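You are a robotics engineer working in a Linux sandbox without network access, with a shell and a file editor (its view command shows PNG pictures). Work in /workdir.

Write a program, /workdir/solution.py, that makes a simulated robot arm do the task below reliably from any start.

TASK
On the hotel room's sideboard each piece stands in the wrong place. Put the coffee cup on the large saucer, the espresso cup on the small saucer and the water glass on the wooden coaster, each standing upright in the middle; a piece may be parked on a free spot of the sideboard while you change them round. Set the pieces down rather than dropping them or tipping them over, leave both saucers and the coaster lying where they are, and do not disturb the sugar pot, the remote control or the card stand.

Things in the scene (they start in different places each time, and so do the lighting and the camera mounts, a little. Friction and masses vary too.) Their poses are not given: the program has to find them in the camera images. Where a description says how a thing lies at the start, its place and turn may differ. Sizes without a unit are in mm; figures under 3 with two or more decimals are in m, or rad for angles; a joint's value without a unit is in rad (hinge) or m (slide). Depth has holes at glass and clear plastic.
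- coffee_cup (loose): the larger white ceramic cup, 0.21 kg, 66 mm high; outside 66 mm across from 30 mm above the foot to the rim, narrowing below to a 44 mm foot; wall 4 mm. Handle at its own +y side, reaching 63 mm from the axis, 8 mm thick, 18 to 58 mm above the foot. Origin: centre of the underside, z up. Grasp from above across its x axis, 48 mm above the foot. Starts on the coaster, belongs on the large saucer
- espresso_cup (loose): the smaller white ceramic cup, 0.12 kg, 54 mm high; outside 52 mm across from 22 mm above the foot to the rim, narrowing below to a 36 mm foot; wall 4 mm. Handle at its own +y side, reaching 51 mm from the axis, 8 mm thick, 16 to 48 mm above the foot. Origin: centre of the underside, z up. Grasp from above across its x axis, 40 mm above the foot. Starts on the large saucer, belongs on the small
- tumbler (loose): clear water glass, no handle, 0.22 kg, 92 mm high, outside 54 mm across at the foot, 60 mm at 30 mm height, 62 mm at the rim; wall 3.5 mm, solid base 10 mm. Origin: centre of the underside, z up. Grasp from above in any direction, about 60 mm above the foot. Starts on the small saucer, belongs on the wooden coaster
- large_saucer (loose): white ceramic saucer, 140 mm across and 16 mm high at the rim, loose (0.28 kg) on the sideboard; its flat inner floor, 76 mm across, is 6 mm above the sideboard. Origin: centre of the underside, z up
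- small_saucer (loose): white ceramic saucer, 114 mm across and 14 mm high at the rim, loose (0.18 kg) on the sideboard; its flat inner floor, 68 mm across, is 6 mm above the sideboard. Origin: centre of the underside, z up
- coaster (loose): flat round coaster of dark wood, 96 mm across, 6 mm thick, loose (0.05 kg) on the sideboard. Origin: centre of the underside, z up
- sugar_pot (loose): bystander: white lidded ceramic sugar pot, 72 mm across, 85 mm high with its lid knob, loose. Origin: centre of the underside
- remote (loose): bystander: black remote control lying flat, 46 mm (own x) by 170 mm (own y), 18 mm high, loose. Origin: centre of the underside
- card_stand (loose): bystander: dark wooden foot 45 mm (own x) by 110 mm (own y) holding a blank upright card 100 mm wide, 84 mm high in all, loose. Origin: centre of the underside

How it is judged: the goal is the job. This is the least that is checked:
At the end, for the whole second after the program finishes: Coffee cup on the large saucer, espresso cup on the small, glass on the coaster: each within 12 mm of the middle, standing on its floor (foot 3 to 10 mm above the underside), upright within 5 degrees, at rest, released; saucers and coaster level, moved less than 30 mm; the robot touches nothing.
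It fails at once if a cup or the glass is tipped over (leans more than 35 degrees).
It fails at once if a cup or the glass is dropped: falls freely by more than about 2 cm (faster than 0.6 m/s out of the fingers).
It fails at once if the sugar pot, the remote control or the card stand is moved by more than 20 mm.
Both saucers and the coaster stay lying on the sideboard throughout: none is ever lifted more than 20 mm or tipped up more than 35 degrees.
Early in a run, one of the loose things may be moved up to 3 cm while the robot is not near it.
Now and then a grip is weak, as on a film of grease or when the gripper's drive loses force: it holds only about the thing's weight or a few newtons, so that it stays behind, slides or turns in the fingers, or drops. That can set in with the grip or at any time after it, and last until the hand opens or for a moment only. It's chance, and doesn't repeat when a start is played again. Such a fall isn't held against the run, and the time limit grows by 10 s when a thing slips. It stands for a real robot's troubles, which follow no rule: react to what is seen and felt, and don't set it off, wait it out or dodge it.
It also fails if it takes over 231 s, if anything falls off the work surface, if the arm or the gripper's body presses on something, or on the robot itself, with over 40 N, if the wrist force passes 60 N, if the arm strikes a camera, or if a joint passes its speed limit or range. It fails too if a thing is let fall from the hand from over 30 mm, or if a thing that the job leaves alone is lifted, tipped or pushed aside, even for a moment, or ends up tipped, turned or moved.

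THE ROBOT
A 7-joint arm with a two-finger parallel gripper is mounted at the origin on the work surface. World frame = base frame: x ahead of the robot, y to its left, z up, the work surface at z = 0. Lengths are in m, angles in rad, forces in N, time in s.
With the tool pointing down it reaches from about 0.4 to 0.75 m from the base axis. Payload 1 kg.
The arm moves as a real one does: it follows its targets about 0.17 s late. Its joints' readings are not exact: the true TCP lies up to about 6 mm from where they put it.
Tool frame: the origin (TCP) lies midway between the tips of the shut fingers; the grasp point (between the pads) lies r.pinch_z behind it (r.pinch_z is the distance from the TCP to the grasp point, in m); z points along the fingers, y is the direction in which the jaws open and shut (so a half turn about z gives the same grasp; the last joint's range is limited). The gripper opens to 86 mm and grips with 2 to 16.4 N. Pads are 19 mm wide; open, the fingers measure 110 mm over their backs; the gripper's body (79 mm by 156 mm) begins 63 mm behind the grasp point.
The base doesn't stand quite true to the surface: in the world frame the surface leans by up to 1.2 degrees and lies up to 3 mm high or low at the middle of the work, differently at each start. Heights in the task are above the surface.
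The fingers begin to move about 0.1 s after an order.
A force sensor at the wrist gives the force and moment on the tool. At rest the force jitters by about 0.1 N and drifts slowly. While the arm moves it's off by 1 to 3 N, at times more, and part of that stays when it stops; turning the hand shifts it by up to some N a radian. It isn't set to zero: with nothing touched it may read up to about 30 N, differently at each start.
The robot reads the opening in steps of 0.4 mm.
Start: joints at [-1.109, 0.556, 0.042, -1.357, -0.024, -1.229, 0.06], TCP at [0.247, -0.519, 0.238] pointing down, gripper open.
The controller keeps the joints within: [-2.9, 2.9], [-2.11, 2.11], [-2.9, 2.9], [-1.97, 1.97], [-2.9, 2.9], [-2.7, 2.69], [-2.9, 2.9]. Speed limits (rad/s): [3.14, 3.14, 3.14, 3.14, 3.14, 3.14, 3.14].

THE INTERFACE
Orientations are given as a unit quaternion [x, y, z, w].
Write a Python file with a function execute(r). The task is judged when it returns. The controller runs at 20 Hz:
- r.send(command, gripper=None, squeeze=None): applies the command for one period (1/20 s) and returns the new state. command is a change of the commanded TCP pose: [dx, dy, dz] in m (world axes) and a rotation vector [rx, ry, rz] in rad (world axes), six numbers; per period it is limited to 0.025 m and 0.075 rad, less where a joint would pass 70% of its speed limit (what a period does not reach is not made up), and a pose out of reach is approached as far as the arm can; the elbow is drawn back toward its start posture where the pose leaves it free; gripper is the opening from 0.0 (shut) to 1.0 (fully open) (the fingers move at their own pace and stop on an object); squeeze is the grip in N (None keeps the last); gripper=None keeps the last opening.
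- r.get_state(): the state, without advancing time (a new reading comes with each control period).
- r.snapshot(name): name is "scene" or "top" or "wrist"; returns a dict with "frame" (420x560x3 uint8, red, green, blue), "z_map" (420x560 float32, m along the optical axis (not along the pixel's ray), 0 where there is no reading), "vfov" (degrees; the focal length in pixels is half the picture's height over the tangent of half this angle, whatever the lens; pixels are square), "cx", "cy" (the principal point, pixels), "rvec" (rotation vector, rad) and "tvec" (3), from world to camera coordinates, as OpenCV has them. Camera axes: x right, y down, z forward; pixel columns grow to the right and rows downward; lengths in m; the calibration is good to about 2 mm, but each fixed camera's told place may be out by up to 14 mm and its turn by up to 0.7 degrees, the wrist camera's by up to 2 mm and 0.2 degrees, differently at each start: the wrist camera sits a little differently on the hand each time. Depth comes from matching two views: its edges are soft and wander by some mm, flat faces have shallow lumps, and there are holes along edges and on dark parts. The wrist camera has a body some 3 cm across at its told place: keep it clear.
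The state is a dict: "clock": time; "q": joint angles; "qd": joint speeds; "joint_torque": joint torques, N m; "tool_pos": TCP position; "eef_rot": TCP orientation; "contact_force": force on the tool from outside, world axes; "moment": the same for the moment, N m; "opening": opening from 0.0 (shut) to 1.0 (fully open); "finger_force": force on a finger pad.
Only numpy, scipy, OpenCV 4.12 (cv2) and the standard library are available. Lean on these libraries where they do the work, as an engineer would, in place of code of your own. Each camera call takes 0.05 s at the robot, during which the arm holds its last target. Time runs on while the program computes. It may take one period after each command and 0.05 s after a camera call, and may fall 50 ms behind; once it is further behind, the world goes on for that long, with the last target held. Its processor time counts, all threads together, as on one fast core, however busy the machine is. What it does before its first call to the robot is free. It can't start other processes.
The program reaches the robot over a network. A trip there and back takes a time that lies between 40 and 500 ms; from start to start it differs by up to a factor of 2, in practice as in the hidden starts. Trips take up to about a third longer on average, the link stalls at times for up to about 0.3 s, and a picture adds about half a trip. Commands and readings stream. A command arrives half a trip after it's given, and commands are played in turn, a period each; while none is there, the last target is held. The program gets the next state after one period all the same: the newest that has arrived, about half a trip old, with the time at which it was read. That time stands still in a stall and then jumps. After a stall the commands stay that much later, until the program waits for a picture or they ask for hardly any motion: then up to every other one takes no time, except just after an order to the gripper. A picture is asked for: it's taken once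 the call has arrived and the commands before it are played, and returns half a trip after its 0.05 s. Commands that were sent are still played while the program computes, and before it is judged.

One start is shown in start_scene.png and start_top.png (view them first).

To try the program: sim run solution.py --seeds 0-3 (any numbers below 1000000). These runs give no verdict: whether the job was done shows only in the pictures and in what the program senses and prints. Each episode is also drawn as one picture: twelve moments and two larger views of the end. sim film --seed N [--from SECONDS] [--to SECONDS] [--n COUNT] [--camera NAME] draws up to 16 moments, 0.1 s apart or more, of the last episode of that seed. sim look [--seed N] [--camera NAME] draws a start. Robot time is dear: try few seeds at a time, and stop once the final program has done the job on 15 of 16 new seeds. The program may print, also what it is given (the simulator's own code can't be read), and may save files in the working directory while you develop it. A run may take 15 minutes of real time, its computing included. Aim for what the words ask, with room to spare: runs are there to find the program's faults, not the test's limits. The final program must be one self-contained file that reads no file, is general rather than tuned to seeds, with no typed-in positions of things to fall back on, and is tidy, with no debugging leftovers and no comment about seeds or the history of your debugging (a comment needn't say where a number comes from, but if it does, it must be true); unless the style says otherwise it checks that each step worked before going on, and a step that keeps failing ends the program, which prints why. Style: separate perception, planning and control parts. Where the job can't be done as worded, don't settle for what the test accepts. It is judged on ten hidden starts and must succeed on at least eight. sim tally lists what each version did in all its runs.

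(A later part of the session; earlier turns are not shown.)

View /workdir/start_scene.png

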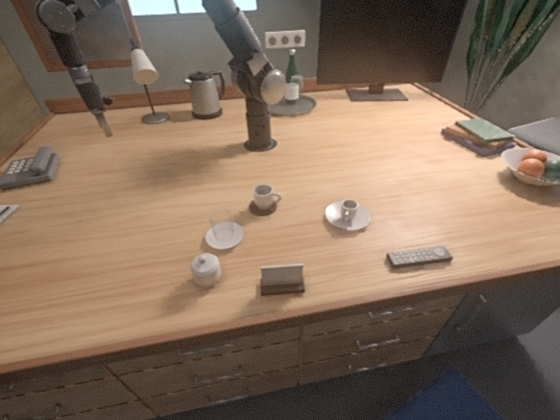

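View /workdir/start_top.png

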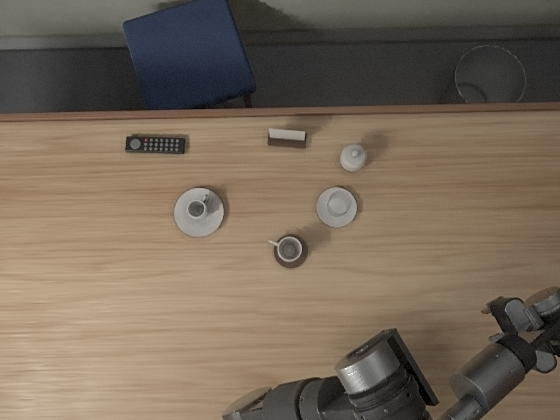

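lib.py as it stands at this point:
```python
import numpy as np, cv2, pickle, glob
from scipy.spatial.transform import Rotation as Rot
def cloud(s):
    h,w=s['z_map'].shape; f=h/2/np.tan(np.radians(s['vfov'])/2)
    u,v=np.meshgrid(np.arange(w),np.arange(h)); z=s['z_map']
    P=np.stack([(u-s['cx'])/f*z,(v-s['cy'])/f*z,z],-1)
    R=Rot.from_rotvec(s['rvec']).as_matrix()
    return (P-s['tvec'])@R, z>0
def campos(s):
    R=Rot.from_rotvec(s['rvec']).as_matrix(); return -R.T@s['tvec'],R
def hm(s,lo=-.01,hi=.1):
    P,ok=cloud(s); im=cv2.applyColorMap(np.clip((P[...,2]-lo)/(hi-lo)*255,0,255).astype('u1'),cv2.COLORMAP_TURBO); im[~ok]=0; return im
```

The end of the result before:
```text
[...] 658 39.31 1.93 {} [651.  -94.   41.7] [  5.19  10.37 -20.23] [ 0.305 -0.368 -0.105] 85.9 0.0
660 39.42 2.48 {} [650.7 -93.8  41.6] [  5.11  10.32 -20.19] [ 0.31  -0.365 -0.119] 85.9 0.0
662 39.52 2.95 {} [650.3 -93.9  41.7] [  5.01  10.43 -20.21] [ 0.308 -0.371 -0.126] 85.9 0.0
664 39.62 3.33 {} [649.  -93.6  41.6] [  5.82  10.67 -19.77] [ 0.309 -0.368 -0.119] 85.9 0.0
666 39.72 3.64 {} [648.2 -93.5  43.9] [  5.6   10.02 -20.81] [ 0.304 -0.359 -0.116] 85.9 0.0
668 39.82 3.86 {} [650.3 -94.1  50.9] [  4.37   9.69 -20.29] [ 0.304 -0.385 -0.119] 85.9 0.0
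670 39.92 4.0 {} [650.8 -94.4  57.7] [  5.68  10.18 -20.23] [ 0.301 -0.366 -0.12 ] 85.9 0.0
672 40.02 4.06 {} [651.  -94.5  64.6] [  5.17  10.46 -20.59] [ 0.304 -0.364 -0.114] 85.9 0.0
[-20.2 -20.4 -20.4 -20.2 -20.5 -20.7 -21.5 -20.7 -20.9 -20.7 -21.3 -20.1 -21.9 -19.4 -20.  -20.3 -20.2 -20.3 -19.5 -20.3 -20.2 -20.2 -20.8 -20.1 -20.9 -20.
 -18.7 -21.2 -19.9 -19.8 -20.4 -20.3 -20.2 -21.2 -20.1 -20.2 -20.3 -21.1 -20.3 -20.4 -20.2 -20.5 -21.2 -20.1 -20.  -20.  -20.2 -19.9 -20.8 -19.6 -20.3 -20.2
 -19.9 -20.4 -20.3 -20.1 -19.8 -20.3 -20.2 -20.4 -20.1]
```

```bash
cd /workdir; python3 - <<'E'
from lib import *
from scipy.optimize import least_squares
log,shots=pickle.load(open(sorted(glob.glob('data/p1_*'))[1],'rb'))
def plane(P,ok):
    Q=P[ok&(abs(P[...,2])<.03)][::9]
    for i in range(8):
        A=np.c_[Q[:,:2],np.ones(len(Q))]; c=np.linalg.lstsq(A,Q[:,2],rcond=None)[0]; e=Q[:,2]-A@c; Q=Q[abs(e)<2*e.std()]
    return c,e.std()
ims=[]
for i,(tag,s,st,k) in enumerate(shots):
    if 50<s['vfov']<60:
        P,ok=cloud(s); c,sd=plane(P,ok); print(tag,c.round(4),round(sd,5),'z under tcp',round(c@[*st['tool_pos'][:2],1],4))
for i,R,H in((2,.024,.06),(6,.031,.072),(8,.031,.072)):
    s=shots[i][1]; P,ok=cloud(s); c,_=plane(P,ok); h=P[...,2]-P[...,:2]@c[:2]-c[2]
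    m=ok&(h>H-.012)&(h<H+.004)&(np.linalg.norm(P[...,:2]-shots[i][2]['tool_pos'][:2],axis=-1)<.08)
    Q=P[m][:,:2]; cc=least_squares(lambda x:np.linalg.norm(Q-x,axis=1)-R,np.median(Q,0),loss='cauchy',f_scale=.002).x; print(cc)
    r=np.linalg.norm(P[...,:2]-cc,axis=-1); m=ok&(r<.085)&(h<.1)
    im=np.zeros((660,510),'f4'); np.add.at(im,(np.clip(630-(h[m]*6000).astype(int),0,659),(r[m]*6000).astype(int)),1)
    im=cv2.cvtColor(np.clip(im*70,0,255).astype('u1'),cv2.COLOR_GRAY2BGR); im[30::60,:,2]=120; im[:,::60,2]=120; ims.append(im)
cv2.imwrite('a.png',np.hstack(ims))
for f in sorted(glob.glob('data/p0_*')):
    s=pickle.load(open(f,'rb'))['top']; fr=s['frame'].astype(float)[115:290,85:430]; ch=np.log(fr[...,0]+5)-np.log(fr[...,2]+5); g=fr.mean(2)
    print(np.percentile(ch,[1,3,10,50,90]).round(2),(np.percentile(g,[.2,1,3,10,50,90])/np.median(g)).round(2))
E
```

View /workdir/a.png

```text
hi [0.0026 0.0168 0.0003] 0.00055 z under tcp 0.0086
lo [0.0024 0.0168 0.0005] 0.00052 z under tcp 0.0085
hi [0.006  0.0112 0.001 ] 0.00055 z under tcp 0.0022
lo [0.006  0.0111 0.0011] 0.00052 z under tcp 0.0023
hi [0.0054 0.0122 0.0004] 0.00055 z under tcp 0.0029
lo [0.0057 0.0123 0.0004] 0.00053 z under tcp 0.003
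above [0.0026 0.0093 0.002 ] 0.00053 z under tcp 0.0028
open [0.0029 0.0091 0.002 ] 0.00049 z under tcp 0.003
shut [0.0028 0.0091 0.0021] 0.00049 z under tcp 0.003
lifted [0.0028 0.0088 0.002 ] 0.00051 z under tcp 0.003
down [0.0028 0.0089 0.0021] 0.00049 z under tcp 0.003
after [0.0028 0.0089 0.0019] 0.00055 z under tcp 0.0029
[0.47939411 0.42054324]
[ 0.65172786 -0.09390278]
[ 0.64970045 -0.09324461]
[0.07 0.08 0.29 0.35 0.4 ] [0.25 0.33 0.55 0.8  1.   1.16]
[0.03 0.04 0.3  0.37 0.42] [0.21 0.31 0.5  0.78 1.   1.17]
[0.06 0.07 0.3  0.36 0.41] [0.2  0.3  0.45 0.69 1.   1.12]
[0.06 0.07 0.3  0.37 0.41] [0.26 0.37 0.53 0.81 1.   1.15]
[0.04 0.05 0.3  0.37 0.41] [0.26 0.38 0.52 0.77 1.   1.17]
[0.03 0.04 0.26 0.32 0.37] [0.15 0.32 0.49 0.8  1.   1.17]
```

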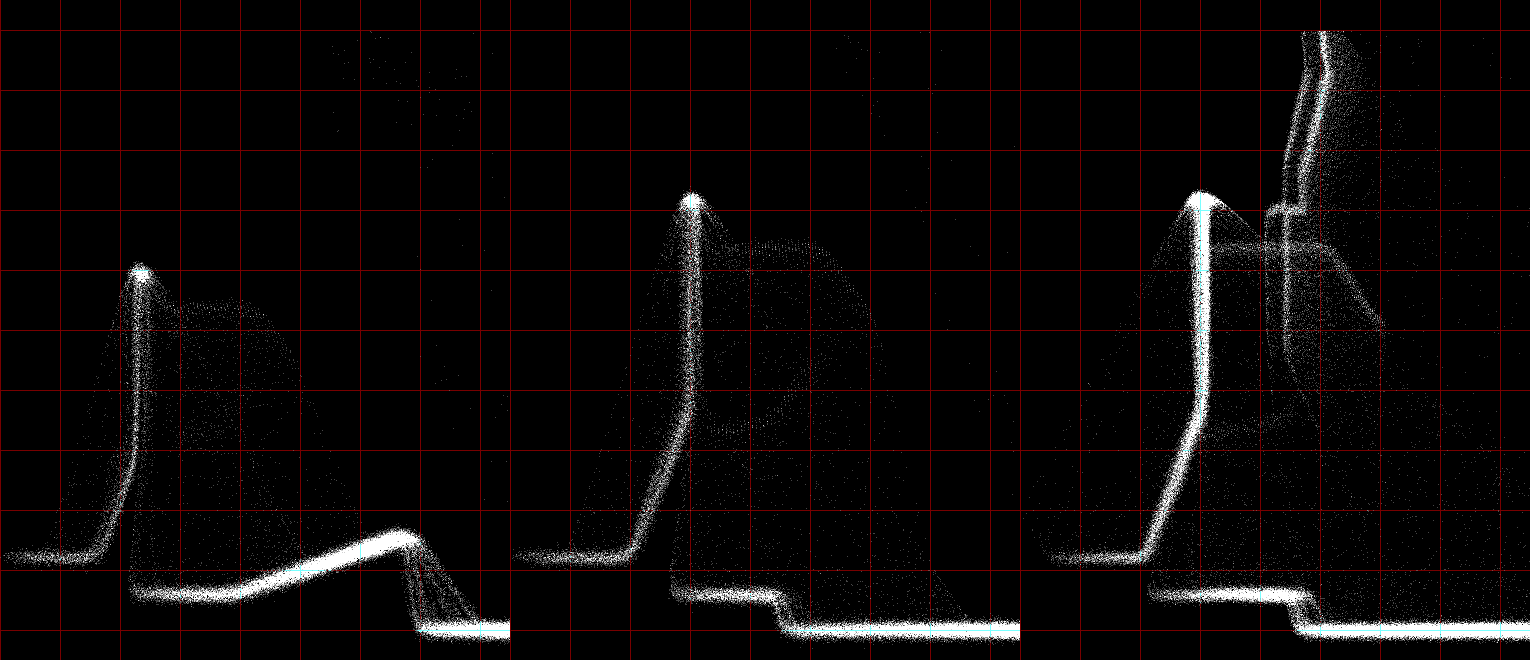

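```bash
cd /workdir; cat > solution.py <<'E'
"""Put the coffee cup, the espresso cup and the water glass on their proper seats.

The top camera finds the seats (two saucers, one coaster) roughly; the wrist camera then
measures seats and pieces by fitting their known shapes. One piece is parked to make room.
Pieces are carried low and round the other things, watched all the way, and set down by
feel. A piece that slips is set down or found again, and gripped anew.

Parts: things, perception, world model, planning, control, the job. Units: m, rad, N, s.
"""
from collections import Counter, deque
from dataclasses import dataclass

import cv2
import numpy as np
from scipy import ndimage, sparse
from scipy.optimize import least_squares
from scipy.sparse.csgraph import dijkstra
from scipy.spatial import cKDTree
from scipy.spatial.transform import Rotation

UP = np.array([0.0, 0.0, 1.0])


class Failure(Exception):
    """The job cannot go on."""


class Setback(Exception):
    """A step did not work and may be tried again."""


def unit(vector):
    return vector / np.linalg.norm(vector, axis=-1, keepdims=True)


def distance(a, b):
    """Horizontal distance between points."""
    return np.linalg.norm(np.asarray(a)[..., :2] - np.asarray(b)[..., :2], axis=-1)


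def azimuth(point):
    return np.arctan2(point[1], point[0])


def heading(angle):
    return np.stack([np.cos(angle), np.sin(angle)], axis=-1)


def angle_between(a, b):
    return np.arccos(np.clip(a @ b, -1.0, 1.0))


def turn_onto(a, b):
    """The shortest rotation that takes direction a to direction b."""
    return Rotation.align_vectors([b], [a])[0]


# ======================================================================== things

SEAT_FLOOR = 0.006      # height of the face a piece stands on, for all three seats
TALLEST = 0.10          # nothing in the working area is higher


@dataclass(frozen=True)
class Seat:
    name: str
    radius: float
    rim: float
    white: bool


@dataclass(frozen=True)
class Piece:
    name: str
    mass: float
    outline: tuple          # outside (radius, height) at the foot, the shoulder and the rim
    handle_reach: float     # 0 for the glass
    grasp_height: float
    start: Seat
    home: Seat

    @property
    def radius(self):
        return self.outline[-1][0]

    @property
    def height(self):
        return self.outline[-1][1]

    @property
    def is_cup(self):
        return self.handle_reach > 0


LARGE_SAUCER = Seat("large saucer", 0.070, 0.016, True)
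SMALL_SAUCER = Seat("small saucer", 0.057, 0.014, True)
COASTER = Seat("coaster", 0.048, 0.006, False)
SEATS = (LARGE_SAUCER, SMALL_SAUCER, COASTER)
PIECES = (
    Piece("espresso cup", 0.12, ((0.018, 0.0), (0.026, 0.022), (0.026, 0.054)), 0.051, 0.040,
          LARGE_SAUCER, SMALL_SAUCER),
    Piece("coffee cup", 0.21, ((0.022, 0.0), (0.033, 0.030), (0.033, 0.066)), 0.063, 0.048,
          COASTER, LARGE_SAUCER),
    Piece("glass", 0.22, ((0.027, 0.0), (0.030, 0.030), (0.031, 0.092)), 0.0, 0.064,
          SMALL_SAUCER, COASTER),
)


@dataclass(frozen=True)
class Pose:
    """Where a piece is: the centre of its foot, its axis and, for a cup, its handle's direction."""
    foot: np.ndarray
    axis: np.ndarray
    handle: np.ndarray = None

    def transformed(self, rotation, shift):
        handle = None if self.handle is None else rotation.apply(self.handle)
        return Pose(rotation.apply(self.foot) + shift, rotation.apply(self.axis), handle)

    def point(self, height):
        return self.foot + height * self.axis


@dataclass(frozen=True)
class Hand:
    """The measured TCP position and orientation, and the gap between the pads."""
    position: np.ndarray
    rotation: Rotation
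    gap: float

    def to_tool(self, pose):
        back = self.rotation.inv()
        return pose.transformed(back, -back.apply(self.position))

    def to_world(self, pose):
        return pose.transformed(self.rotation, self.position)


# ==================================================================== perception

CUP_WALL = 0.004
CUP_BASE = 0.006


def grow(mask, pixels):
    kernel = cv2.getStructuringElement(cv2.MORPH_ELLIPSE, (2 * pixels + 1,) * 2)
    return cv2.dilate(mask.astype(np.uint8), kernel) > 0


def despeckle(mask, pixels):
    return grow(~grow(~mask, pixels), pixels)


def thin_out(rows, count):
    return rows[::max(1, len(rows) // count)]


def sectors_covered(offsets):
    """The share of a full turn in which there are offset vectors."""
    counts, _ = np.histogram(np.arctan2(offsets[:, 1], offsets[:, 0]), 36, (-np.pi, np.pi))
    return np.mean(counts >= 2)


class View:
    """One picture as world points, with the sideboard's plane as this picture has it."""

    def __init__(self, shot, hand=None, shift=(0.0, 0.0)):
        self.colour = shot["frame"].astype(np.float32)
        self.depth = shot["z_map"]
        self.valid = self.depth > 0
        self.hand = hand
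        rows, columns = self.depth.shape
        self.focal = rows / 2 / np.tan(np.radians(shot["vfov"]) / 2)
        self.principal = np.array([shot["cx"], shot["cy"]])
        self.rotation = Rotation.from_rotvec(shot["rvec"]).as_matrix()
        self.origin = np.append(shift, 0.0) - self.rotation.T @ shot["tvec"]
        pixels = np.dstack(np.meshgrid(np.arange(columns), np.arange(rows)))
        self.rays = np.dstack([(pixels - self.principal) / self.focal,
                               np.ones((rows, columns))]) @ self.rotation
        self.points = self.origin + self.rays * self.depth[..., None]
        self.plane = self._fit_plane()
        self.heights = self.points[..., 2] - self.surface(self.points)
        self.fingers = self._finger_mask() if hand else np.zeros_like(self.valid)

    def _fit_plane(self):
        points = thin_out(self.points[self.valid & (np.abs(self.points[..., 2]) < 0.045)], 3000)
        if len(points) < 200:
            raise Setback("the sideboard is not in the picture")
        design = np.column_stack([points[:, :2], np.ones(len(points))])
        keep = np.ones(len(points), bool)
        for _ in range(12):
            plane = np.linalg.lstsq(design[keep], points[keep, 2], rcond=None)[0]
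            error = np.abs(points[:, 2] - design @ plane)
            keep = error <= np.quantile(error, 0.6)
        return plane

    def _finger_mask(self):
        x, y, z = np.moveaxis((self.points - self.hand.position) @ self.hand.rotation.as_matrix(), -1, 0)
        finger = (z < 0.003) & (np.abs(x) < 0.02) & (np.abs(y) > self.hand.gap / 2 - 0.001)
        return grow(self.valid & (finger | (z < -0.06)), 5)

    @property
    def normal(self):
        return unit(np.array([-self.plane[0], -self.plane[1], 1.0]))

    def surface(self, xy):
        return xy[..., :2] @ self.plane[:2] + self.plane[2]

    def above_surface(self, xy, height):
        return np.concatenate([xy, (self.surface(xy) + height)[..., None]], axis=-1)

    def project(self, points):
        local = (points - self.origin) @ self.rotation.T
        return local[..., :2] / local[..., 2:] * self.focal + self.principal

    def hit(self, rays, height):
        """Where rays from the camera pass a given height above the sideboard."""
        drop = self.origin[2] - self.surface(self.origin) - height
        return self.origin + rays * (drop / (rays[..., :2] @ self.plane[:2] - rays[..., 2]))[..., None]

    def colour_masks(self):
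        """Pixels much less red than the wood (ceramic), and much darker than it."""
        wood = self.valid & (np.abs(self.heights) < 0.004)
        redness = np.log((self.colour[..., 0] + 5) / (self.colour[..., 2] + 5))
        brightness = self.colour.mean(axis=2)
        return (redness < np.median(redness[wood]) - 0.15,
                brightness < 0.5 * np.median(brightness[wood]))


def band_mean(image, cell, inner, outer):
    """For every cell, the image's mean over a ring round it."""
    half = int(np.ceil(outer / cell))
    radii = cell * np.hypot(*np.mgrid[-half:half + 1, -half:half + 1])
    kernel = ((radii >= inner) & (radii <= outer)).astype(np.float32)
    return cv2.filter2D(image.astype(np.float32), -1, kernel / kernel.sum(),
                        borderType=cv2.BORDER_CONSTANT)


def best_ring(points, near, search, radius, hollow=False):
    """Centre of the ring of given radius, within search of near, best covered by the points."""
    cell = 0.002
    edges = np.arange(-search - radius - 0.01, search + radius + 0.01, cell)
    offsets = points[:, :2] - near[:2]
    filled = np.histogram2d(offsets[:, 0], offsets[:, 1], [edges, edges])[0] > 0
    score = band_mean(filled, cell, radius - 0.003, radius + 0.003)
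    if hollow:
        score -= band_mean(filled, cell, 0.0, radius - 0.008)
    centres = np.dstack(np.meshgrid(edges[:-1], edges[:-1], indexing="ij")) + cell / 2
    score[np.linalg.norm(centres, axis=2) > search] = -np.inf
    return near[:2] + centres.reshape(-1, 2)[np.argmax(score)]


def spot_seats(view):
    """Rough seat centres in the top camera's picture: discs of the right size and colour."""
    cell = 0.003
    grid = np.dstack(np.meshgrid(np.arange(0.0, 0.9, cell), np.arange(-0.9, 0.9, cell)))
    radii = np.linalg.norm(grid, axis=2)
    on_sideboard = ~view.valid | ((view.heights > -0.03) & (view.heights < TALLEST + 0.02))
    white, dark = (mask & on_sideboard for mask in view.colour_masks())
    free = (radii > 0.33) & (radii < 0.8)
    found = {}
    for seat in SEATS:
        pixels = view.project(view.above_surface(grid, seat.rim)).astype(np.float32)
        flat_white, flat_dark = (cv2.remap(mask.astype(np.float32), pixels, None, cv2.INTER_LINEAR)
                                 for mask in (white, dark))
        inside, outside = (seat.radius - 0.012, seat.radius - 0.003), (seat.radius + 0.003, seat.radius + 0.012)
        if seat.white:
            score = band_mean(flat_white, cell, *inside) - band_mean(flat_white, cell, *outside)
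        else:
            covered = np.maximum(flat_white, flat_dark)     # the cup hides part of the coaster
            score = band_mean(covered, cell, *inside) - band_mean(covered, cell, *outside)
            score[band_mean(flat_dark * (1 - flat_white), cell, *inside) < 0.15] = 0.0
        best = np.unravel_index(np.argmax(score * free), score.shape)
        if score[best] < 0.4:
            raise Setback(f"the top camera does not show the {seat.name}")
        found[seat] = grid[best]
        free &= distance(grid, grid[best]) > seat.radius + 0.03
    return found


def measure_seat(view, seat, near, search):
    """A seat's centre from the step at its edge in a wrist picture; None if too little shows."""
    dark_hole = ~view.valid & view.colour_masks()[1]
    upper = dark_hole | (view.valid & (view.heights > seat.rim / 2) & (view.heights < seat.rim + 0.004))
    bare = view.valid & (np.abs(view.heights) < 0.0015)
    lower = view.valid & (view.heights <= seat.rim / 2) & grow(bare, 4)
    edge = view.hit(view.rays[upper & grow(lower, 1) & ~view.fingers], seat.rim)[:, :2]
    centre = best_ring(edge, near, search, seat.radius)
    edge = edge[np.abs(distance(edge, centre) - seat.radius) < 0.006]
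    if len(edge) < 60:
        return None
    fit = least_squares(lambda c: distance(edge, c) - seat.radius, centre, loss="cauchy", f_scale=0.001)
    return fit.x if sectors_covered(edge[np.abs(fit.fun) < 0.0015] - fit.x) >= 0.3 else None


def fit_pose(residuals, guess, scales):
    """Robustly fit a piece's foot and axis, tightening the outlier scale step by step."""
    def pose_of(values):
        return Pose(values[:3], unit(np.append(values[3:], 1.0)))

    values = np.append(guess.foot, guess.axis[:2] / guess.axis[2])
    for scale in scales:
        values = least_squares(lambda v: residuals(pose_of(v)), values, loss="cauchy", f_scale=scale,
                               x_scale=[1, 1, 1, 20, 20], ftol=1e-4, max_nfev=15).x
    return pose_of(values)


def cylindrical(points, pose):
    """Points as offsets square to a piece's axis, and heights along it."""
    heights = (points - pose.foot) @ pose.axis
    return points - pose.foot - np.outer(heights, pose.axis), heights


def cup_residuals(points, camera, piece, pose):
    """Signed distances of points from that face of the cup's wall which the camera can see."""
    half = CUP_WALL / 2
    (foot, _), (radius, shoulder), _ = piece.outline
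    middle = np.array([(0.0, CUP_BASE - half), (foot - half / 2, CUP_BASE - half),
                       (radius - half, shoulder), (radius - half, piece.height - half)])
    across, heights = cylindrical(points, pose)
    offsets = np.column_stack([np.linalg.norm(across, axis=1), heights])[:, None] - middle[:-1]
    sides = np.diff(middle, axis=0)
    along = np.clip((offsets * sides).sum(axis=2) / (sides ** 2).sum(axis=1), 0.0, 1.0)
    gaps = offsets - along[..., None] * sides
    gap = gaps[np.arange(len(points)), np.argmin((gaps ** 2).sum(axis=2), axis=1)]
    outward = unit(across) * gap[:, :1] + pose.axis * gap[:, 1:]
    return np.linalg.norm(gap, axis=1) * np.sign((outward * (camera - points)).sum(axis=1)) - half


def solid_points(view):
    """Points higher than any seat, without the fingers and the smear along depth edges."""
    jump = cv2.morphologyEx(view.depth, cv2.MORPH_GRADIENT, np.ones((3, 3), np.uint8))
    return view.points[view.valid & ~view.fingers & (jump < 0.008) & (view.heights > 0.02)]


def measure_cup(view, piece, guess):
    points = solid_points(view)
    pose = guess
    for margin, scales in ((0.015, (0.005, 0.002)), (0.004, (0.001,))):
        body = points[np.linalg.norm(cylindrical(points, pose)[0], axis=1) < piece.radius + margin]
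        if len(body) < 400:
            return None
        body = thin_out(body, 600)
        pose = fit_pose(lambda p: cup_residuals(body, view.origin, piece, p), pose, scales)
    across, heights = cylindrical(points, pose)
    radii = np.linalg.norm(across, axis=1)
    rim = (np.abs(radii - piece.radius + CUP_WALL / 2) < 0.004) & (np.abs(heights - piece.height) < 0.006)
    fitting = np.mean(np.abs(cup_residuals(body, view.origin, piece, pose)) < 0.002)
    if fitting < 0.7 or sectors_covered(across[rim]) < 0.4:
        return None
    handle = across[(radii > piece.radius + 0.007) & (radii < piece.handle_reach)
                    & (heights > 0.6 * piece.height) & (heights < piece.height)]
    direction = unit(np.median(handle, axis=0)) if len(handle) >= 15 else guess.handle
    return Pose(pose.foot, pose.axis, direction)


def glass_blob(view):
    """The glass is the largest solid hole in the depth; None if there is none."""
    labels, count = ndimage.label(despeckle(~view.valid, 3))
    sizes = np.bincount(labels.ravel())[1:]
    return labels == 1 + np.argmax(sizes) if count and sizes.max() > 1200 else None


def glass_residuals(view, pixels, piece, pose):
    """Signed distances in pixels from the glass's outline as the camera would see it."""
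    circle = turn_onto(UP, pose.axis).apply(
        np.column_stack([heading(np.linspace(0, 2 * np.pi, 48, endpoint=False)), np.zeros(48)]))
    corners = view.project(np.vstack([pose.point(height) + radius * circle for radius, height in piece.outline]))
    hull = corners[cv2.convexHull(corners.astype(np.float32), returnPoints=False).ravel()]
    normals = unit((np.roll(hull, -1, axis=0) - hull) @ [[0, -1], [1, 0]])
    return np.max(pixels @ normals.T - (hull * normals).sum(axis=1), axis=1) + 0.5


def measure_glass(view, piece, guess):
    blob = glass_blob(view)
    if blob is None:
        return None
    blob = ndimage.binary_fill_holes(blob)
    border = blob & grow(~blob, 1) & ~view.fingers
    border[:4] = border[-4:] = border[:, :4] = border[:, -4:] = False
    pixels = np.argwhere(border)[:, ::-1].astype(float)
    if len(pixels) < 100:
        return None
    pixels = thin_out(pixels, 300)
    pose = fit_pose(lambda p: glass_residuals(view, pixels, piece, p), guess, (6.0, 2.0, 0.7))
    return pose if np.mean(np.abs(glass_residuals(view, pixels, piece, pose)) < 1.5) > 0.6 else None


def measure_piece(view, piece, guess):
    """A piece's pose in a wrist picture, refined from a guess; None if its shape does not fit."""
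    return (measure_cup if piece.is_cup else measure_glass)(view, piece, guess)


def find_piece(view, piece, near, search):
    """The pose of a piece that stands within search of a point; None if there is none."""
    if piece.is_cup:
        points = solid_points(view)
        upper = points[points[:, 2] - view.surface(points) > 0.7 * piece.height]
        centre = best_ring(upper, near, search, piece.radius - CUP_WALL / 2, hollow=True)
    else:
        blob = glass_blob(view)
        if blob is None:
            return None
        centre = view.hit(view.rays[blob].mean(axis=0), 0.65 * piece.height)[:2]
    pose = measure_piece(view, piece, Pose(view.above_surface(centre, SEAT_FLOOR), view.normal))
    if pose is None or (piece.is_cup and pose.handle is None):
        return None
    standing = -0.008 < pose.foot[2] - view.surface(pose.foot) < 0.025 and angle_between(pose.axis, UP) < 0.6
    return pose if standing and distance(pose.foot, near) < search + 0.02 else None


def raised_points(view):
    """What stands on the sideboard, as rows (x, y, height), and the pixels hidden by the arm."""
    depth = cv2.medianBlur(view.depth, 5)
    points = view.origin + view.rays * depth[..., None]
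    heights = points[..., 2] - view.surface(points)
    raised = (depth > 0) & (heights > 0.011)
    labels, _ = ndimage.label(grow(raised | (depth == 0), 1))
    hidden = np.isin(labels, np.unique(labels[raised & (heights > TALLEST + 0.015)]))
    keep = despeckle(raised & ~hidden, 1)
    rows = np.column_stack([points[keep][:, :2], heights[keep]])
    rows = rows[np.argsort(-rows[:, 2])]
    cells = np.round(rows[:, :2] / 0.006) @ [1, 1j]
    return rows[np.unique(cells, return_index=True)[1]], grow(hidden, 3)


# =================================================================== world model

def disc(centre, radius, height):
    """Rows (x, y, height) that fill a disc."""
    circle = heading(np.linspace(0, 2 * np.pi, 36, endpoint=False))
    xy = centre[:2] + np.vstack([share * radius * circle for share in (0.3, 0.65, 1.0)])
    return np.column_stack([xy, np.full(len(xy), height)])


class World:
    """The latest knowledge of the sideboard and what is on it."""

    def __init__(self):
        self.seats = {}                     # Seat -> centre (x, y)
        self.pieces = {}                    # Piece -> Pose
        self.clutter = np.zeros((0, 3))     # rows (x, y, height) of everything else
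        self.planes = []                    # (where the hand was, the plane seen there)

    def note_surface(self, view):
        self.planes.append((view.hand.position, view.plane))

    def surface(self, xy):
        """The sideboard's z, blended from the wrist pictures taken nearest."""
        places, planes = map(np.array, zip(*self.planes))
        weights = 1 / (distance(places, xy) + 0.02) ** 3
        return np.average(planes @ np.append(xy[:2], 1.0), weights=weights)

    def note_clutter(self, view):
        """Replace the clutter wherever the picture shows the sideboard."""
        seen, hidden = raised_points(view)
        pixels = view.project(view.above_surface(self.clutter[:, :2], self.clutter[:, 2]))
        unseen = ndimage.map_coordinates(hidden.astype(np.uint8), pixels[:, ::-1].T, order=0, cval=1) > 0
        clutter = np.vstack([self.clutter[unseen], seen])
        known = cKDTree(self.footprints(self.seats, self.pieces)[:, :2])
        self.clutter = clutter[known.query(clutter[:, :2])[0] > 0.015]

    def footprints(self, seats, pieces):
        rows = [disc(self.seats[seat], seat.radius, seat.rim) for seat in seats]
        for piece in pieces:
            pose, top = self.pieces[piece], piece.height + SEAT_FLOOR
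            middle = pose.point(piece.grasp_height)
            rows.append(disc(middle, piece.radius, top))
            if piece.is_cup:
                rows.append(disc(middle + (piece.handle_reach - 0.012) * pose.handle, 0.012, top))
        return np.vstack(rows)

    def obstacles(self, piece, ignoring=()):
        """Rows (x, y, height) of everything but one piece and the seats to be ignored."""
        return np.vstack([self.clutter, self.footprints([s for s in self.seats if s not in ignoring],
                                                        [p for p in self.pieces if p is not piece])])

    def seat_under(self, xy, margin=0.0):
        seat = min(self.seats, key=lambda s: distance(self.seats[s], xy) - s.radius)
        return seat if distance(self.seats[seat], xy) < seat.radius + margin else None

    def floor(self, xy):
        """The z of the foot of a piece standing at xy."""
        return self.surface(xy) + (SEAT_FLOOR if self.seat_under(xy) else 0.0)

    def off_centre(self, piece):
        return distance(self.pieces[piece].foot, self.seats[piece.home])

    def lean(self, piece):
        return angle_between(self.pieces[piece].axis, UP)


# ====================================================================== planning

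CENTRED = 0.006             # a piece is home when this near to the middle of its seat
UPRIGHT = np.radians(5.0)   # and leaning less than this
FINGER_SPAN = 0.055         # half the width over the backs of the open fingers
LOW = 0.03                  # the fingers and handles pass over things lower than this
TWISTS = np.radians(np.arange(-110.0, 110.1, 1.0))      # hand yaw, from the arm's own direction


def is_home(world, piece):
    return world.off_centre(piece) <= CENTRED and world.lean(piece) <= UPRIGHT


def next_move(world):
    """(piece, seat) to move next, seat None for parking; None when all are home."""
    def blockers(piece):
        return [other for other in PIECES if other is not piece
                and distance(world.pieces[other].foot, world.seats[piece.home])
                < piece.home.radius + other.radius + 0.005]

    waiting = [piece for piece in PIECES if not is_home(world, piece)]
    for piece in waiting:
        if not blockers(piece):
            return piece, piece.home
    in_the_way = [other for piece in waiting for other in blockers(piece)]
    return (min(in_the_way, key=PIECES.index), None) if waiting else None


def clearance(obstacles, xy):
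    if not len(obstacles):
        return np.full(np.shape(xy)[:-1], np.inf)
    return cKDTree(obstacles[:, :2]).query(xy)[0]


def choose_yaw(obstacles, xy, cost, handle=None):
    """The hand's yaw at xy with the least cost, given room for the fingers and a held handle.

    cost holds a value for each of TWISTS; handle is the tip of the handle in the tool frame.
    """
    yaws = azimuth(xy) + TWISTS
    forward, sideways = heading(yaws), heading(yaws - np.pi / 2)
    tips = [(0.0, FINGER_SPAN), (0.0, -FINGER_SPAN)] + ([] if handle is None else [handle[:2]])
    tall = obstacles[obstacles[:, 2] > LOW]
    room = np.min([clearance(tall, xy[:2] + x * forward + y * sideways) for x, y in tips], axis=0)
    return yaws[np.argmin(cost + 100 * np.clip(0.025 - room, 0.0, None))]


def grasp_yaw(world, piece):
    """Jaws square to a cup's handle; for the glass, as little twist as there is room for."""
    pose = world.pieces[piece]
    cost = 0.2 * np.abs(TWISTS)
    if piece.is_cup:
        skew = np.abs((azimuth(pose.foot) + TWISTS - azimuth(pose.handle) + np.pi / 2) % np.pi - np.pi / 2)
        cost = np.where(skew < 0.6, cost + 2 * skew, np.inf)
    return choose_yaw(world.obstacles(piece), pose.foot, cost)


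def release_yaw(world, piece, held, xy, twist):
    """Keep the hand's twist where there is room to."""
    handle = piece.handle_reach * held.handle if piece.is_cup else None
    return choose_yaw(world.obstacles(piece), xy, 0.5 * np.abs(TWISTS - twist), handle)


@dataclass(frozen=True)
class Route:
    points: np.ndarray      # (x, y) of the piece's foot
    height: float           # of the foot above the sideboard
    can_rest: np.ndarray    # for each point: the piece could be set down there


class Roadmap:
    """A grid over the part of the sideboard that the downward hand reaches."""

    CELL = 0.01

    def __init__(self):
        xy = np.mgrid[0.2:0.76:self.CELL, -0.7:0.7:self.CELL].reshape(2, -1).T
        radii = np.linalg.norm(xy, axis=1)
        inside = (radii > 0.36) & (radii < 0.75)
        self.cells, self.radii = xy[inside], radii[inside]
        self.tree = cKDTree(self.cells)
        self.links = self.tree.query_pairs(2.3 * self.CELL, output_type="ndarray").T
        self.lengths = distance(*self.cells[self.links])

    def parking_spot(self, world, piece):
        """A roomy spot that makes the piece's trip short and is out of the others' way."""
        room = clearance(world.obstacles(piece), self.cells)
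        cost = (distance(self.cells, world.pieces[piece].foot) + distance(self.cells, world.seats[piece.home])
                + 20 * np.clip(0.10 - room, 0.0, None))
        for other in PIECES:
            if other is not piece and not is_home(world, other):
                way = np.linspace(world.pieces[other].foot[:2], world.seats[other.home], 40)
                cost += 4 * np.clip(0.14 - clearance(way, self.cells), 0.0, None)
        cost[(room < 0.07) | (self.radii < 0.44) | (self.radii > 0.68)] = np.inf
        if not np.isfinite(cost.min()):
            raise Failure(f"there is no free spot to park the {piece.name} on")
        return self.cells[np.argmin(cost)]

    def route(self, world, piece, goal, pinch):
        """A low way round the other things; it is raised only where none is wide enough."""
        start = world.pieces[piece].foot[:2]
        sweep = max(piece.handle_reach, piece.radius + 0.015)
        obstacles = world.obstacles(piece, ignoring=[world.seat_under(xy, piece.radius) for xy in (start, goal)])
        tall = obstacles[obstacles[:, 2] > LOW]
        toll = (1 + 8 * np.clip(1 - (clearance(obstacles, self.cells) - sweep) / 0.05, 0.0, None) ** 2
                + 100 * (clearance(tall, self.cells) < sweep + 0.015)
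                + 60 * np.clip(0.42 - self.radii, 0.0, None))
        graph = sparse.csr_matrix((self.lengths * toll[self.links].mean(axis=0), tuple(self.links)),
                                  shape=(len(self.cells),) * 2)
        first, last = self.tree.query([start, goal])[1]
        previous = dijkstra(graph, directed=False, indices=last, return_predecessors=True)[1]
        chain = [first]
        while chain[-1] != last:
            chain.append(previous[chain[-1]])
        points = self._smooth(np.vstack([start, self.cells[chain[1:-1]], goal]))

        # Just high enough for the fingertips to clear the piece should it slide out of them.
        height = max(piece.height - piece.grasp_height + pinch + 0.006, 0.034)
        if clearance(tall, points).min() < sweep + 0.004:
            height = TALLEST + 0.015
        can_rest = ((clearance(world.obstacles(piece), points) > piece.radius + 0.01)
                    & (clearance(tall, points) > max(sweep, FINGER_SPAN) + 0.005))
        can_rest[[0, -1]] = True
        return Route(points, height, can_rest)

    @staticmethod
    def _smooth(corners):
        along = np.append(0.0, np.cumsum(distance(corners[1:], corners[:-1])))
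        samples = np.linspace(0.0, along[-1], int(along[-1] / 0.005) + 2)
        points = np.column_stack([np.interp(samples, along, values) for values in corners.T])
        padded = np.pad(points, ((12, 12), (0, 0)), mode="reflect", reflect_type="odd")
        return ndimage.gaussian_filter1d(padded, 3.0, axis=0)[12:-12]


def checkpoints(route):
    """Indices of the route's points at which the grip is inspected: short of the end, and the end."""
    last = len(route.points) - 1
    outside = np.flatnonzero(distance(route.points, route.points[-1]) > 0.115)
    return [outside[-1], last] if len(outside) > 15 else [last]


def resting_index(world, route, xy):
    """Index of the route's point that is nearest to xy and fit to set a piece down on."""
    gaps = distance(route.points, xy)
    seat = world.seat_under(xy)
    for end in (0, len(gaps) - 1):
        if seat and seat is world.seat_under(route.points[end]):
            return end
    return np.argmin(np.where(route.can_rest, gaps, np.inf))


# A waypoint of the hand is (x, y, z, yaw, tilt about x, tilt about y).

def orientation(waypoint):
    return (Rotation.from_rotvec([waypoint[4], waypoint[5], 0.0])
            * Rotation.from_euler("xz", [np.pi, waypoint[3]]))


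def waypoint_at(position, yaw, tilt=(0.0, 0.0)):
    return np.array([*position, yaw, *tilt])


def waypoint_on_axis(pose, height, yaw):
    """The TCP on a standing piece's axis; the hand leans only if the piece clearly does."""
    tilt = turn_onto(UP, pose.axis).as_rotvec()[:2]
    if np.linalg.norm(tilt) > UPRIGHT:
        return waypoint_at(pose.point(height), yaw, tilt)
    return waypoint_at(pose.point(height), yaw)


def waypoint_holding(held, foot, yaw):
    """Where the hand must be for a piece, given in the tool frame, to be upright at foot."""
    waypoint = waypoint_at(foot, yaw)
    tilt = turn_onto(orientation(waypoint).apply(held.axis), UP).as_rotvec()[:2]
    size = np.linalg.norm(tilt)
    if size > UPRIGHT:
        waypoint[4:] = tilt * min(1.0, 0.4 / size)
    waypoint[:3] -= orientation(waypoint).apply(held.foot)
    return waypoint


def arc_between(start, end):
    """Waypoints that swing round the base, so that the hand does not cut in close to it."""
    waypoints = np.linspace(start, end, 20)
    radii = np.linspace(np.hypot(*start[:2]), np.hypot(*end[:2]), 20)
    waypoints[:, :2] = radii[:, None] * heading(np.linspace(azimuth(start), azimuth(end), 20))
    return waypoints


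# ======================================================================= control

PERIOD = 0.05
FULL_GAP = 0.086
SQUEEZE = 16.0
TURN_RATE = 0.9
COLLISION = 12.0            # a change of force this large stops any motion


class Arm:
    """Streams motions to the robot, and keeps track of the pose commanded so far."""

    def __init__(self, robot):
        self.robot = robot
        self.state = robot.get_state()
        self.forces = deque([self.state["contact_force"]], maxlen=8)
        self.target = self._measured(azimuth(self.state["tool_pos"]))

    @property
    def gap(self):
        return self.state["opening"] * FULL_GAP

    @property
    def hand(self):
        return Hand(np.array(self.state["tool_pos"]), Rotation.from_quat(self.state["eef_rot"]), self.gap)

    @property
    def twist(self):
        return self.target[3] - azimuth(self.target)

    def force(self, readings):
        """The median of the latest force readings."""
        return np.median(list(self.forces)[-readings:], axis=0)

    def snapshot(self, camera):
        shot = self.robot.snapshot(camera)
        self.state = self.robot.get_state()
        return shot

    def _measured(self, yaw_near):
        hand = self.hand
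        tilt = turn_onto(-UP, hand.rotation.apply(UP))
        yaw = azimuth((tilt.inv() * hand.rotation).apply([1.0, 0.0, 0.0]))
        yaw = yaw_near + (yaw - yaw_near + np.pi) % (2 * np.pi) - np.pi
        return waypoint_at(hand.position, yaw, tilt.as_rotvec()[:2])

    def _step(self, waypoint, **gripper):
        turn = (orientation(waypoint) * orientation(self.target).inv()).as_rotvec()
        self.state = self.robot.send(np.append(waypoint[:3] - self.target[:3], turn), **gripper)
        self.forces.append(self.state["contact_force"])
        self.target = waypoint

    def _on_target(self):
        error = self._measured(self.target[3]) - self.target
        return np.linalg.norm(error[:3]) < 0.002 and np.linalg.norm(error[3:]) < 0.006

    def hold(self, seconds):
        for _ in range(round(seconds / PERIOD)):
            self._step(self.target)

    def settle(self):
        """Wait until the arm has stopped: on its target, or short of it for good."""
        calm = 0
        for step in range(60):
            self._step(self.target)
            calm = calm + 1 if np.abs(self.state["qd"]).max() < 0.025 else 0
            if calm >= 3 and (step >= 26 or self._on_target()):
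                return

    def follow(self, waypoints, speed, alarm=None):
        """Move smoothly through waypoints and settle; False if a collision or the alarm cut in."""
        path = np.vstack([self.target, waypoints])
        legs = np.diff(path, axis=0)
        times = np.append(0.0, np.cumsum(np.maximum(np.linalg.norm(legs[:, :3], axis=1) / speed,
                                                    np.linalg.norm(legs[:, 3:], axis=1) / TURN_RATE) + 1e-6))
        ramp = np.hanning(6 + int(45 * speed))
        pace = np.convolve(np.ones(int(np.ceil(times[-1] / PERIOD))), ramp[1:-1])
        before = self.force(5)
        finished = True
        for time in np.cumsum(pace) / pace.sum() * times[-1]:
            self._step(np.array([np.interp(time, times, values) for values in path.T]))
            if np.linalg.norm(self.force(2) - before) > COLLISION or (alarm and alarm()):
                finished = False
                break
        self.settle()
        return finished

    def move(self, waypoints, speed):
        """Move through free space and make up for whatever the controller left out."""
        goal = np.atleast_2d(waypoints)[-1]
        for _ in range(3):
            if not self.follow(waypoints, speed):
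                raise Setback("the hand met resistance on its way")
            if self._on_target():
                return
            self.target, waypoints, speed = self._measured(goal[3]), goal, min(speed, 0.08)
        if np.linalg.norm(self.target[:3] - goal[:3]) > 0.006:
            raise Setback("the arm does not reach its goal")

    def set_gap(self, gap):
        """Order the fingers to a gap and wait until they are there or press on something."""
        closing = gap < self.gap
        self._step(self.target, gripper=float(np.clip(gap / FULL_GAP, 0.0, 1.0)), squeeze=SQUEEZE)
        gaps = deque(maxlen=4)
        for _ in range(40):
            self._step(self.target)
            gaps.append(self.gap)
            pressing = closing and self.state["finger_force"] > 0.5 and len(gaps) == 4 and np.ptp(gaps) < 0.0005
            if pressing or abs(self.gap - gap) < 0.002:
                return


class Grip:
    """What a fresh grip feels like, to tell when it changes."""

    def __init__(self, arm):
        self.arm = arm
        self.gap = arm.gap

    def lost(self):
        return self.arm.gap < self.gap - 0.008

    def weak(self):
        return self.arm.state["finger_force"] < 0.5 * SQUEEZE

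    def carrying_alarm(self):
        """Trips when the fingers give, the piece's weight is gone or it drags."""
        before = self.arm.force(5)

        def alarm():
            change = self.arm.force(8) - before
            return (self.weak() or abs(self.arm.gap - self.gap) > 0.002
                    or change[2] > 1.5 or np.linalg.norm(change) > 5.0)
        return alarm

    def landing_alarm(self, push):
        """Trips when something pushes up on the piece, or it is gone."""
        before = self.arm.force(5)
        return lambda: self.lost() or self.arm.force(3)[2] - before[2] > push


# ======================================================================= the job

LOOK_HEIGHT = 0.14          # of the TCP when looking and travelling empty
TRAVEL_SPEED = 0.25
CARRY_SPEED = 0.12
VERTICAL_SPEED = 0.05
TOUCH_SPEED = 0.005
TRIES = 5                   # setbacks with one piece that end the program
INSPECT_UNTIL = 205.0       # later than this there is no time for a last round of looks


class Job:
    def __init__(self, robot, roadmap):
        self.roadmap = roadmap
        self.pinch = robot.pinch_z
        self.arm = Arm(robot)
        self.world = World()
        self.top_shift = np.zeros(2)    # correction of the top camera's told place
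        self.grip = None                # while a piece is in the fingers
        self.held = None                # that piece's Pose in the tool frame

    def say(self, text):
        print(f"[{self.arm.state['clock']:5.1f} s] {text}")

    def run(self):
        self.survey()
        self.rearrange()
        if self.arm.state["clock"] < INSPECT_UNTIL:
            for piece in sorted(PIECES, key=lambda p: distance(self.world.pieces[p].foot, self.arm.target)):
                self.look_at(piece)
            self.rearrange()
        for piece in PIECES:
            self.say(f"the {piece.name} stands {1000 * self.world.off_centre(piece):.1f} mm from the middle"
                     f" of the {piece.home.name}, leaning {np.degrees(self.world.lean(piece)):.1f} degrees")

    def rearrange(self):
        setbacks = Counter()
        while move := next_move(self.world):
            piece, seat = move
            try:
                self.transfer(piece, seat)
            except Setback as setback:
                self.say(f"{piece.name}: {setback}")
                setbacks[piece] += 1
                if setbacks[piece] >= TRIES:
                    raise Failure(f"moving the {piece.name} keeps failing: {setback}") from None
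                self.recover(piece)

    # ---------------------------------------------------------------- looking

    def wrist_view(self):
        view = View(self.arm.snapshot("wrist"), self.arm.hand)
        self.world.note_surface(view)
        return view

    def fly_to(self, xy, yaw=None, height=LOOK_HEIGHT):
        """Bring the empty hand to where the camera sees xy clear of the fingers."""
        yaw = azimuth(xy) if yaw is None else yaw
        surface = self.world.surface(xy) if self.world.planes else 0.0
        goal = waypoint_at([*(xy[:2] - 0.015 * heading(yaw)), surface + height], yaw)
        if np.abs(goal - self.arm.target).max() > 0.008:
            self.arm.move(arc_between(self.arm.target, goal), TRAVEL_SPEED)

    def note_seat(self, view, seat, search):
        centre = measure_seat(view, seat, self.world.seats[seat], search)
        if centre is not None:
            self.world.seats[seat] = centre
        return centre is not None

    def look_at(self, piece, near=None, yaw=None):
        """Measure a standing piece and the seat under it, searching wider if need be."""
        near = self.world.pieces[piece].foot if near is None else near
        if yaw is None and distance(near, self.arm.target) < 0.03:
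            yaw = self.arm.target[3]
        for height, search in ((LOOK_HEIGHT, 0.07), (LOOK_HEIGHT + 0.06, 0.12), (LOOK_HEIGHT + 0.13, 0.22)):
            self.fly_to(near, yaw, height)
            view = self.wrist_view()
            pose = find_piece(view, piece, near, search)
            if pose:
                self.world.pieces[piece] = pose
                seat = self.world.seat_under(pose.foot, 0.03)
                if seat and not self.note_seat(view, seat, 0.06):
                    self.say(f"too little of the {seat.name} shows to measure it")
                return view
            yaw = None
        raise Failure(f"the {piece.name} is not to be found standing upright")

    def survey(self):
        """Find the seats from above, then measure each one and the piece on it from close by."""
        for attempt in range(TRIES):
            shot = self.arm.snapshot("top")
            try:
                rough = spot_seats(View(shot))
                break
            except Setback:
                if attempt == TRIES - 1:
                    raise
        self.world.seats = dict(rough)
        for piece in sorted(PIECES, key=lambda p: abs(azimuth(rough[p.start]) - azimuth(self.arm.target))):
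            self.look_at(piece, rough[piece.start])
        self.top_shift = np.median([self.world.seats[seat] - rough[seat] for seat in SEATS], axis=0)
        self.world.note_clutter(View(shot, shift=self.top_shift))
        self.update_clutter()

    def update_clutter(self, wrist_view=None):
        self.world.note_clutter(View(self.arm.snapshot("top"), shift=self.top_shift))
        if wrist_view:
            self.world.note_clutter(wrist_view)

    def look_at_held(self, piece):
        """Measure the piece in the fingers; returns the picture and whether it sits as before."""
        view = self.wrist_view()
        expected = view.hand.to_world(self.held)
        if self.grip.lost():
            raise Setback("it has slipped out of the fingers")
        pose = measure_piece(view, piece, expected)
        self.world.pieces[piece] = pose or expected
        if pose is None:
            return view, False
        self.held = view.hand.to_tool(pose)
        return view, self.sits_as(self.gripped, piece)

    def sits_as(self, reference, piece):
        slid = np.linalg.norm(self.held.point(piece.grasp_height) - reference.point(piece.grasp_height))
        return slid < 0.006 and angle_between(self.held.axis, reference.axis) < np.radians(7.0)

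    # --------------------------------------------------------------- handling

    def transfer(self, piece, seat):
        """Move a piece onto a seat, or park it if seat is None, and check the outcome."""
        self.update_clutter(self.look_at(piece, yaw=grasp_yaw(self.world, piece)))
        goal = self.world.seats[seat] if seat else self.roadmap.parking_spot(self.world, piece)
        self.say(f"{piece.name} to {'the ' + seat.name if seat else 'a free spot'}")
        self.pick(piece)
        route = self.roadmap.route(self.world, piece, goal, self.pinch)
        stop, view = self.carry(piece, route)
        under = self.world.seat_under(stop)
        if under and distance(stop, self.world.seats[under]) < 0.02:
            self.note_seat(view, under, 0.04)
        arrived = distance(stop, goal) < 0.001
        self.set_down(piece, self.world.seats[seat] if seat and arrived else stop)
        self.let_go()
        if not arrived:
            raise Setback("the grip did not hold, so it was set down on the way")
        self.look_at(piece)
        if not (is_home(self.world, piece) if seat else self.world.off_centre(piece) and
                distance(self.world.pieces[piece].foot, goal) < 0.03):
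            raise Setback("it does not stand where it should")

    def pick(self, piece):
        """From above the piece: line up just over its rim, go down round it and grip."""
        yaw = grasp_yaw(self.world, piece)
        hover = waypoint_on_axis(self.world.pieces[piece], piece.height + 0.014, yaw)
        overhead = np.array([*hover[:2], self.arm.target[2], *hover[3:]])
        self.arm.move([overhead, hover], CARRY_SPEED)
        pose = measure_piece(self.wrist_view(), piece, self.world.pieces[piece])
        if pose is None or distance(pose.point(piece.height + 0.014), hover) > 0.015:
            raise Setback("it is not under the hand")
        self.world.pieces[piece] = pose

        before = self.arm.force(5)
        descent = [waypoint_on_axis(pose, height, yaw)
                   for height in (piece.height + 0.008, piece.grasp_height - self.pinch)]
        if not self.arm.follow(descent, VERTICAL_SPEED, lambda: self.arm.force(2)[2] - before[2] > 4.0):
            raise Setback("a finger struck something on the way down")
        self.arm.set_gap(0.0)
        if abs(self.arm.gap - 2 * piece.radius) > 0.006:
            raise Setback(f"the fingers closed to {1000 * self.arm.gap:.0f} mm")
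        self.grip = Grip(self.arm)
        self.held = self.gripped = self.arm.hand.to_tool(pose)
        self.look_at_held(piece)
        self.gripped = self.held

    def carry(self, piece, route):
        """Lift the piece and take it along the route, as far as the grip stays sound.

        Returns the point over which it is to be set down, and the picture taken there.
        """
        yaws = np.linspace(self.arm.target[3],
                           release_yaw(self.world, piece, self.held, route.points[-1], self.arm.twist),
                           len(route.points))

        def waypoints(indices, height):
            return [waypoint_holding(self.held, np.append(route.points[i], self.world.surface(route.points[i]) + height),
                                     yaws[i]) for i in indices]

        self.arm.follow(waypoints([0], route.height), VERTICAL_SPEED, self.grip.lost)
        view, sound = self.look_at_held(piece)
        index = 0
        for checkpoint in checkpoints(route):
            while sound and not self.grip.weak() and index < checkpoint:
                leg = waypoints(range(index + 1, checkpoint + 1), route.height)
                finished = self.arm.follow(leg, CARRY_SPEED, self.grip.carrying_alarm())
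                index = checkpoint if finished else index + 1 + np.argmin(distance(leg, self.arm.target))
                view, sound = self.look_at_held(piece)

        foot = self.world.pieces[piece].foot
        rest = resting_index(self.world, route, route.points[index])
        if rest == index:
            return route.points[index], view
        if foot[2] - self.world.floor(foot) < 0.004:
            return foot[:2], view
        step = 1 if rest > index else -1
        height = min(route.height, foot[2] - view.surface(foot) + 0.005)
        self.arm.follow(waypoints(range(index + step, rest + step, step), height), CARRY_SPEED / 2, self.grip.lost)
        return route.points[rest], self.look_at_held(piece)[0]

    def set_down(self, piece, xy):
        """Lower the held piece until it is felt or seen to stand."""
        floor, yaw = self.world.floor(xy), self.arm.target[3]
        push = 0.5 + 0.6 * 9.81 * piece.mass
        for _ in range(TRIES):
            foot = self.world.pieces[piece].foot
            over, near, through = (waypoint_holding(self.held, np.append(xy, z), yaw)
                                   for z in (foot[2], min(foot[2], floor + 0.003), floor - 0.006))
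            resistance = self.grip.landing_alarm(4.0)
            if self.arm.follow([over, near], VERTICAL_SPEED, resistance):
                self.arm.follow(through, TOUCH_SPEED, self.grip.landing_alarm(push))
            self.look_at_held(piece)
            if resistance() or self.world.pieces[piece].foot[2] - floor < 0.003:
                return
        raise Failure(f"the {piece.name} finds nothing to stand on")

    def let_go(self):
        """Open the fingers and rise clear of everything."""
        self.arm.set_gap(FULL_GAP)
        if self.arm.gap < FULL_GAP - 0.005:
            raise Failure("the fingers do not open")
        self.grip = None
        self.rise()

    def rise(self):
        here = self.arm.target
        climb = self.world.surface(here) + LOOK_HEIGHT - here[2]
        if climb > 0.002:
            clear = here[:3] - climb * orientation(here).apply(UP)
            self.arm.move([waypoint_at(clear, here[3], here[4:]), waypoint_at(clear, here[3])], CARRY_SPEED)

    def recover(self, piece):
        """After a setback: free the hand, and find out where the piece stands now."""
        near = self.arm.target[:2] if self.grip else None
        self.grip = None
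        if self.arm.gap < 2 * piece.radius - 0.008:     # the fingers may be inside the piece
            self.arm.set_gap(self.arm.gap + 0.008)
            self.rise()
        self.let_go()
        self.look_at(piece, near)


def execute(r):
    roadmap = Roadmap()
    job = Job(r, roadmap)
    try:
        job.run()
    except (Failure, Setback) as reason:
        job.say(f"stopped, the job is not done: {reason}")
    else:
        job.say("done")
E
cat > off1.py <<'E'
import glob,pickle,time,numpy as np
from solution import *
np.set_printoptions(precision=1,suppress=True,linewidth=170)
for f in sorted(glob.glob('data/p0_*')):
    t=time.time(); v=View(pickle.load(open(f,'rb'))['top']); s=spot_seats(v); print([x*1e3 for x in s.values()],round(time.time()-t,2),len(raised_points(v)[0]))
for f in sorted(glob.glob('data/p1_*')):
    log,shots=pickle.load(open(f,'rb'))
    for tag,s,st,i in shots:
        if not 50<s['vfov']<60: continue
        hand=Hand(st['tool_pos'],Rotation.from_quat(st['eef_rot']),st['opening']*.086)
        t=time.time(); v=View(s,hand); print(tag,round(time.time()-t,3))
        for p in PIECES:
            t=time.time(); q=find_piece(v,p,hand.position,.07)
            if q: print('   ',p.name,q.foot*1e3,'h %.1f'%((q.foot[2]-v.surface(q.foot))*1e3),np.degrees(q.axis-v.normal)[:2],None if q.handle is None else round(np.degrees(azimuth(q.handle))),round(time.time()-t,3))
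        for p in SEATS:
            t=time.time(); q=measure_seat(v,p,hand.position,.06)
            if q is not None: print('   ',p.name,q*1e3,round(time.time()-t,3))
E
OMP_NUM_THREADS=1 python3 off1.py
```

```text
[array([ 447., -303.]), array([609., 171.]), array([ 579., -138.])] 0.14 1327
[array([507.,  78.]), array([ 462., -360.]), array([474., 309.])] 0.12 1370
[array([ 570., -225.]), array([453., 318.]), array([528., 129.])] 0.1 1326
[array([486., 423.]), array([ 480., -150.]), array([654., -90.])] 0.11 1393
[array([552., -33.]), array([ 516., -291.]), array([630., 168.])] 0.1 1260
[array([552., 306.]), array([552., 135.]), array([ 465., -294.])] 0.11 1607
hi 0.034
    espresso cup [ 581.5 -247.4    7.1] h 5.5 [-0.3 -0.5] 90 0.028
    large saucer [ 582.  -247.6] 0.012
lo 0.018
    espresso cup [ 581.  -247.3    7.5] h 5.7 [ 0.  -0.1] 90 0.026
    large saucer [ 581.7 -247.7] 0.012
hi 0.014
    glass [466.1 295.9   5.5] h 2.7 [0.  0.2] None 0.023
    small saucer [465.7 295.2] 0.011
lo 0.014
    glass [466.1 295.8   6.1] h 3.2 [0.1 0.2] None 0.025
    small saucer [465.8 294.9] 0.009
hi 0.013
lo 0.015
above 0.014
open 0.017
shut 0.015
lifted 0.014
down 0.013
after 0.014
hi 0.017
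    espresso cup [478.9 421.   14.3] h 5.8 [-0.3 -0.3] -40 0.024
    large saucer [477.5 420.6] 0.011
lo 0.014
    espresso cup [478.8 420.9  14.6] h 5.9 [-0.2 -0.7] -41 0.024
    large saucer [477.5 420.4] 0.011
hi 0.014
    glass [ 476.7 -154.9    7.1] h 4.9 [0.1 0.1] None 0.026
    small saucer [ 474.4 -154.7] 0.011
    coaster [ 480.4 -163.6] 0.011
lo 0.013
    glass [ 476.5 -154.7    7.4] h 5.2 [ 0.1 -0.1] None 0.028
    small saucer [ 474.3 -154.6] 0.01
hi 0.015
    coffee cup [651.2 -93.8   8.5] h 5.8 [-0.6 -0. ] 78 0.022
    coaster [648.3 -93.9] 0.01
lo 0.013
    coffee cup [650.9 -94.2   9.1] h 6.2 [-0.2  0.3] 78 0.022
    small saucer [637.7 -88.5] 0.01
    coaster [648.2 -94.3] 0.01
above 0.013
    coffee cup [650.4 -94.2   8.9] h 6.0 [-0.1 -0.3] 81 0.021
    coaster [648.4 -95.5] 0.01
open 0.015
    coffee cup [650.  -94.8   9.2] h 6.2 [0.1 0.2] 81 0.025
    small saucer [ 647.3 -135.2] 0.012
    coaster [647.8 -95.2] 0.01
shut 0.013
    coffee cup [651.1 -94.7   9.3] h 6.3 [-0.  -0.1] 82 0.024
    coaster [647.9 -95.2] 0.01
lifted 0.014
    small saucer [ 658.8 -157.1] 0.011
    coaster [648.3 -95.4] 0.01
down 0.013
    coffee cup [652.1 -95.    9.3] h 6.3 [-0.1  0.2] 82 0.022
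    small saucer [ 659.7 -131.2] 0.01
    coaster [648.  -95.2] 0.01
after 0.015
    coffee cup [652.7 -95.1   8.8] h 6.0 [-0.1  0.2] 82 0.023
    coaster [648.5 -95.3] 0.01
```

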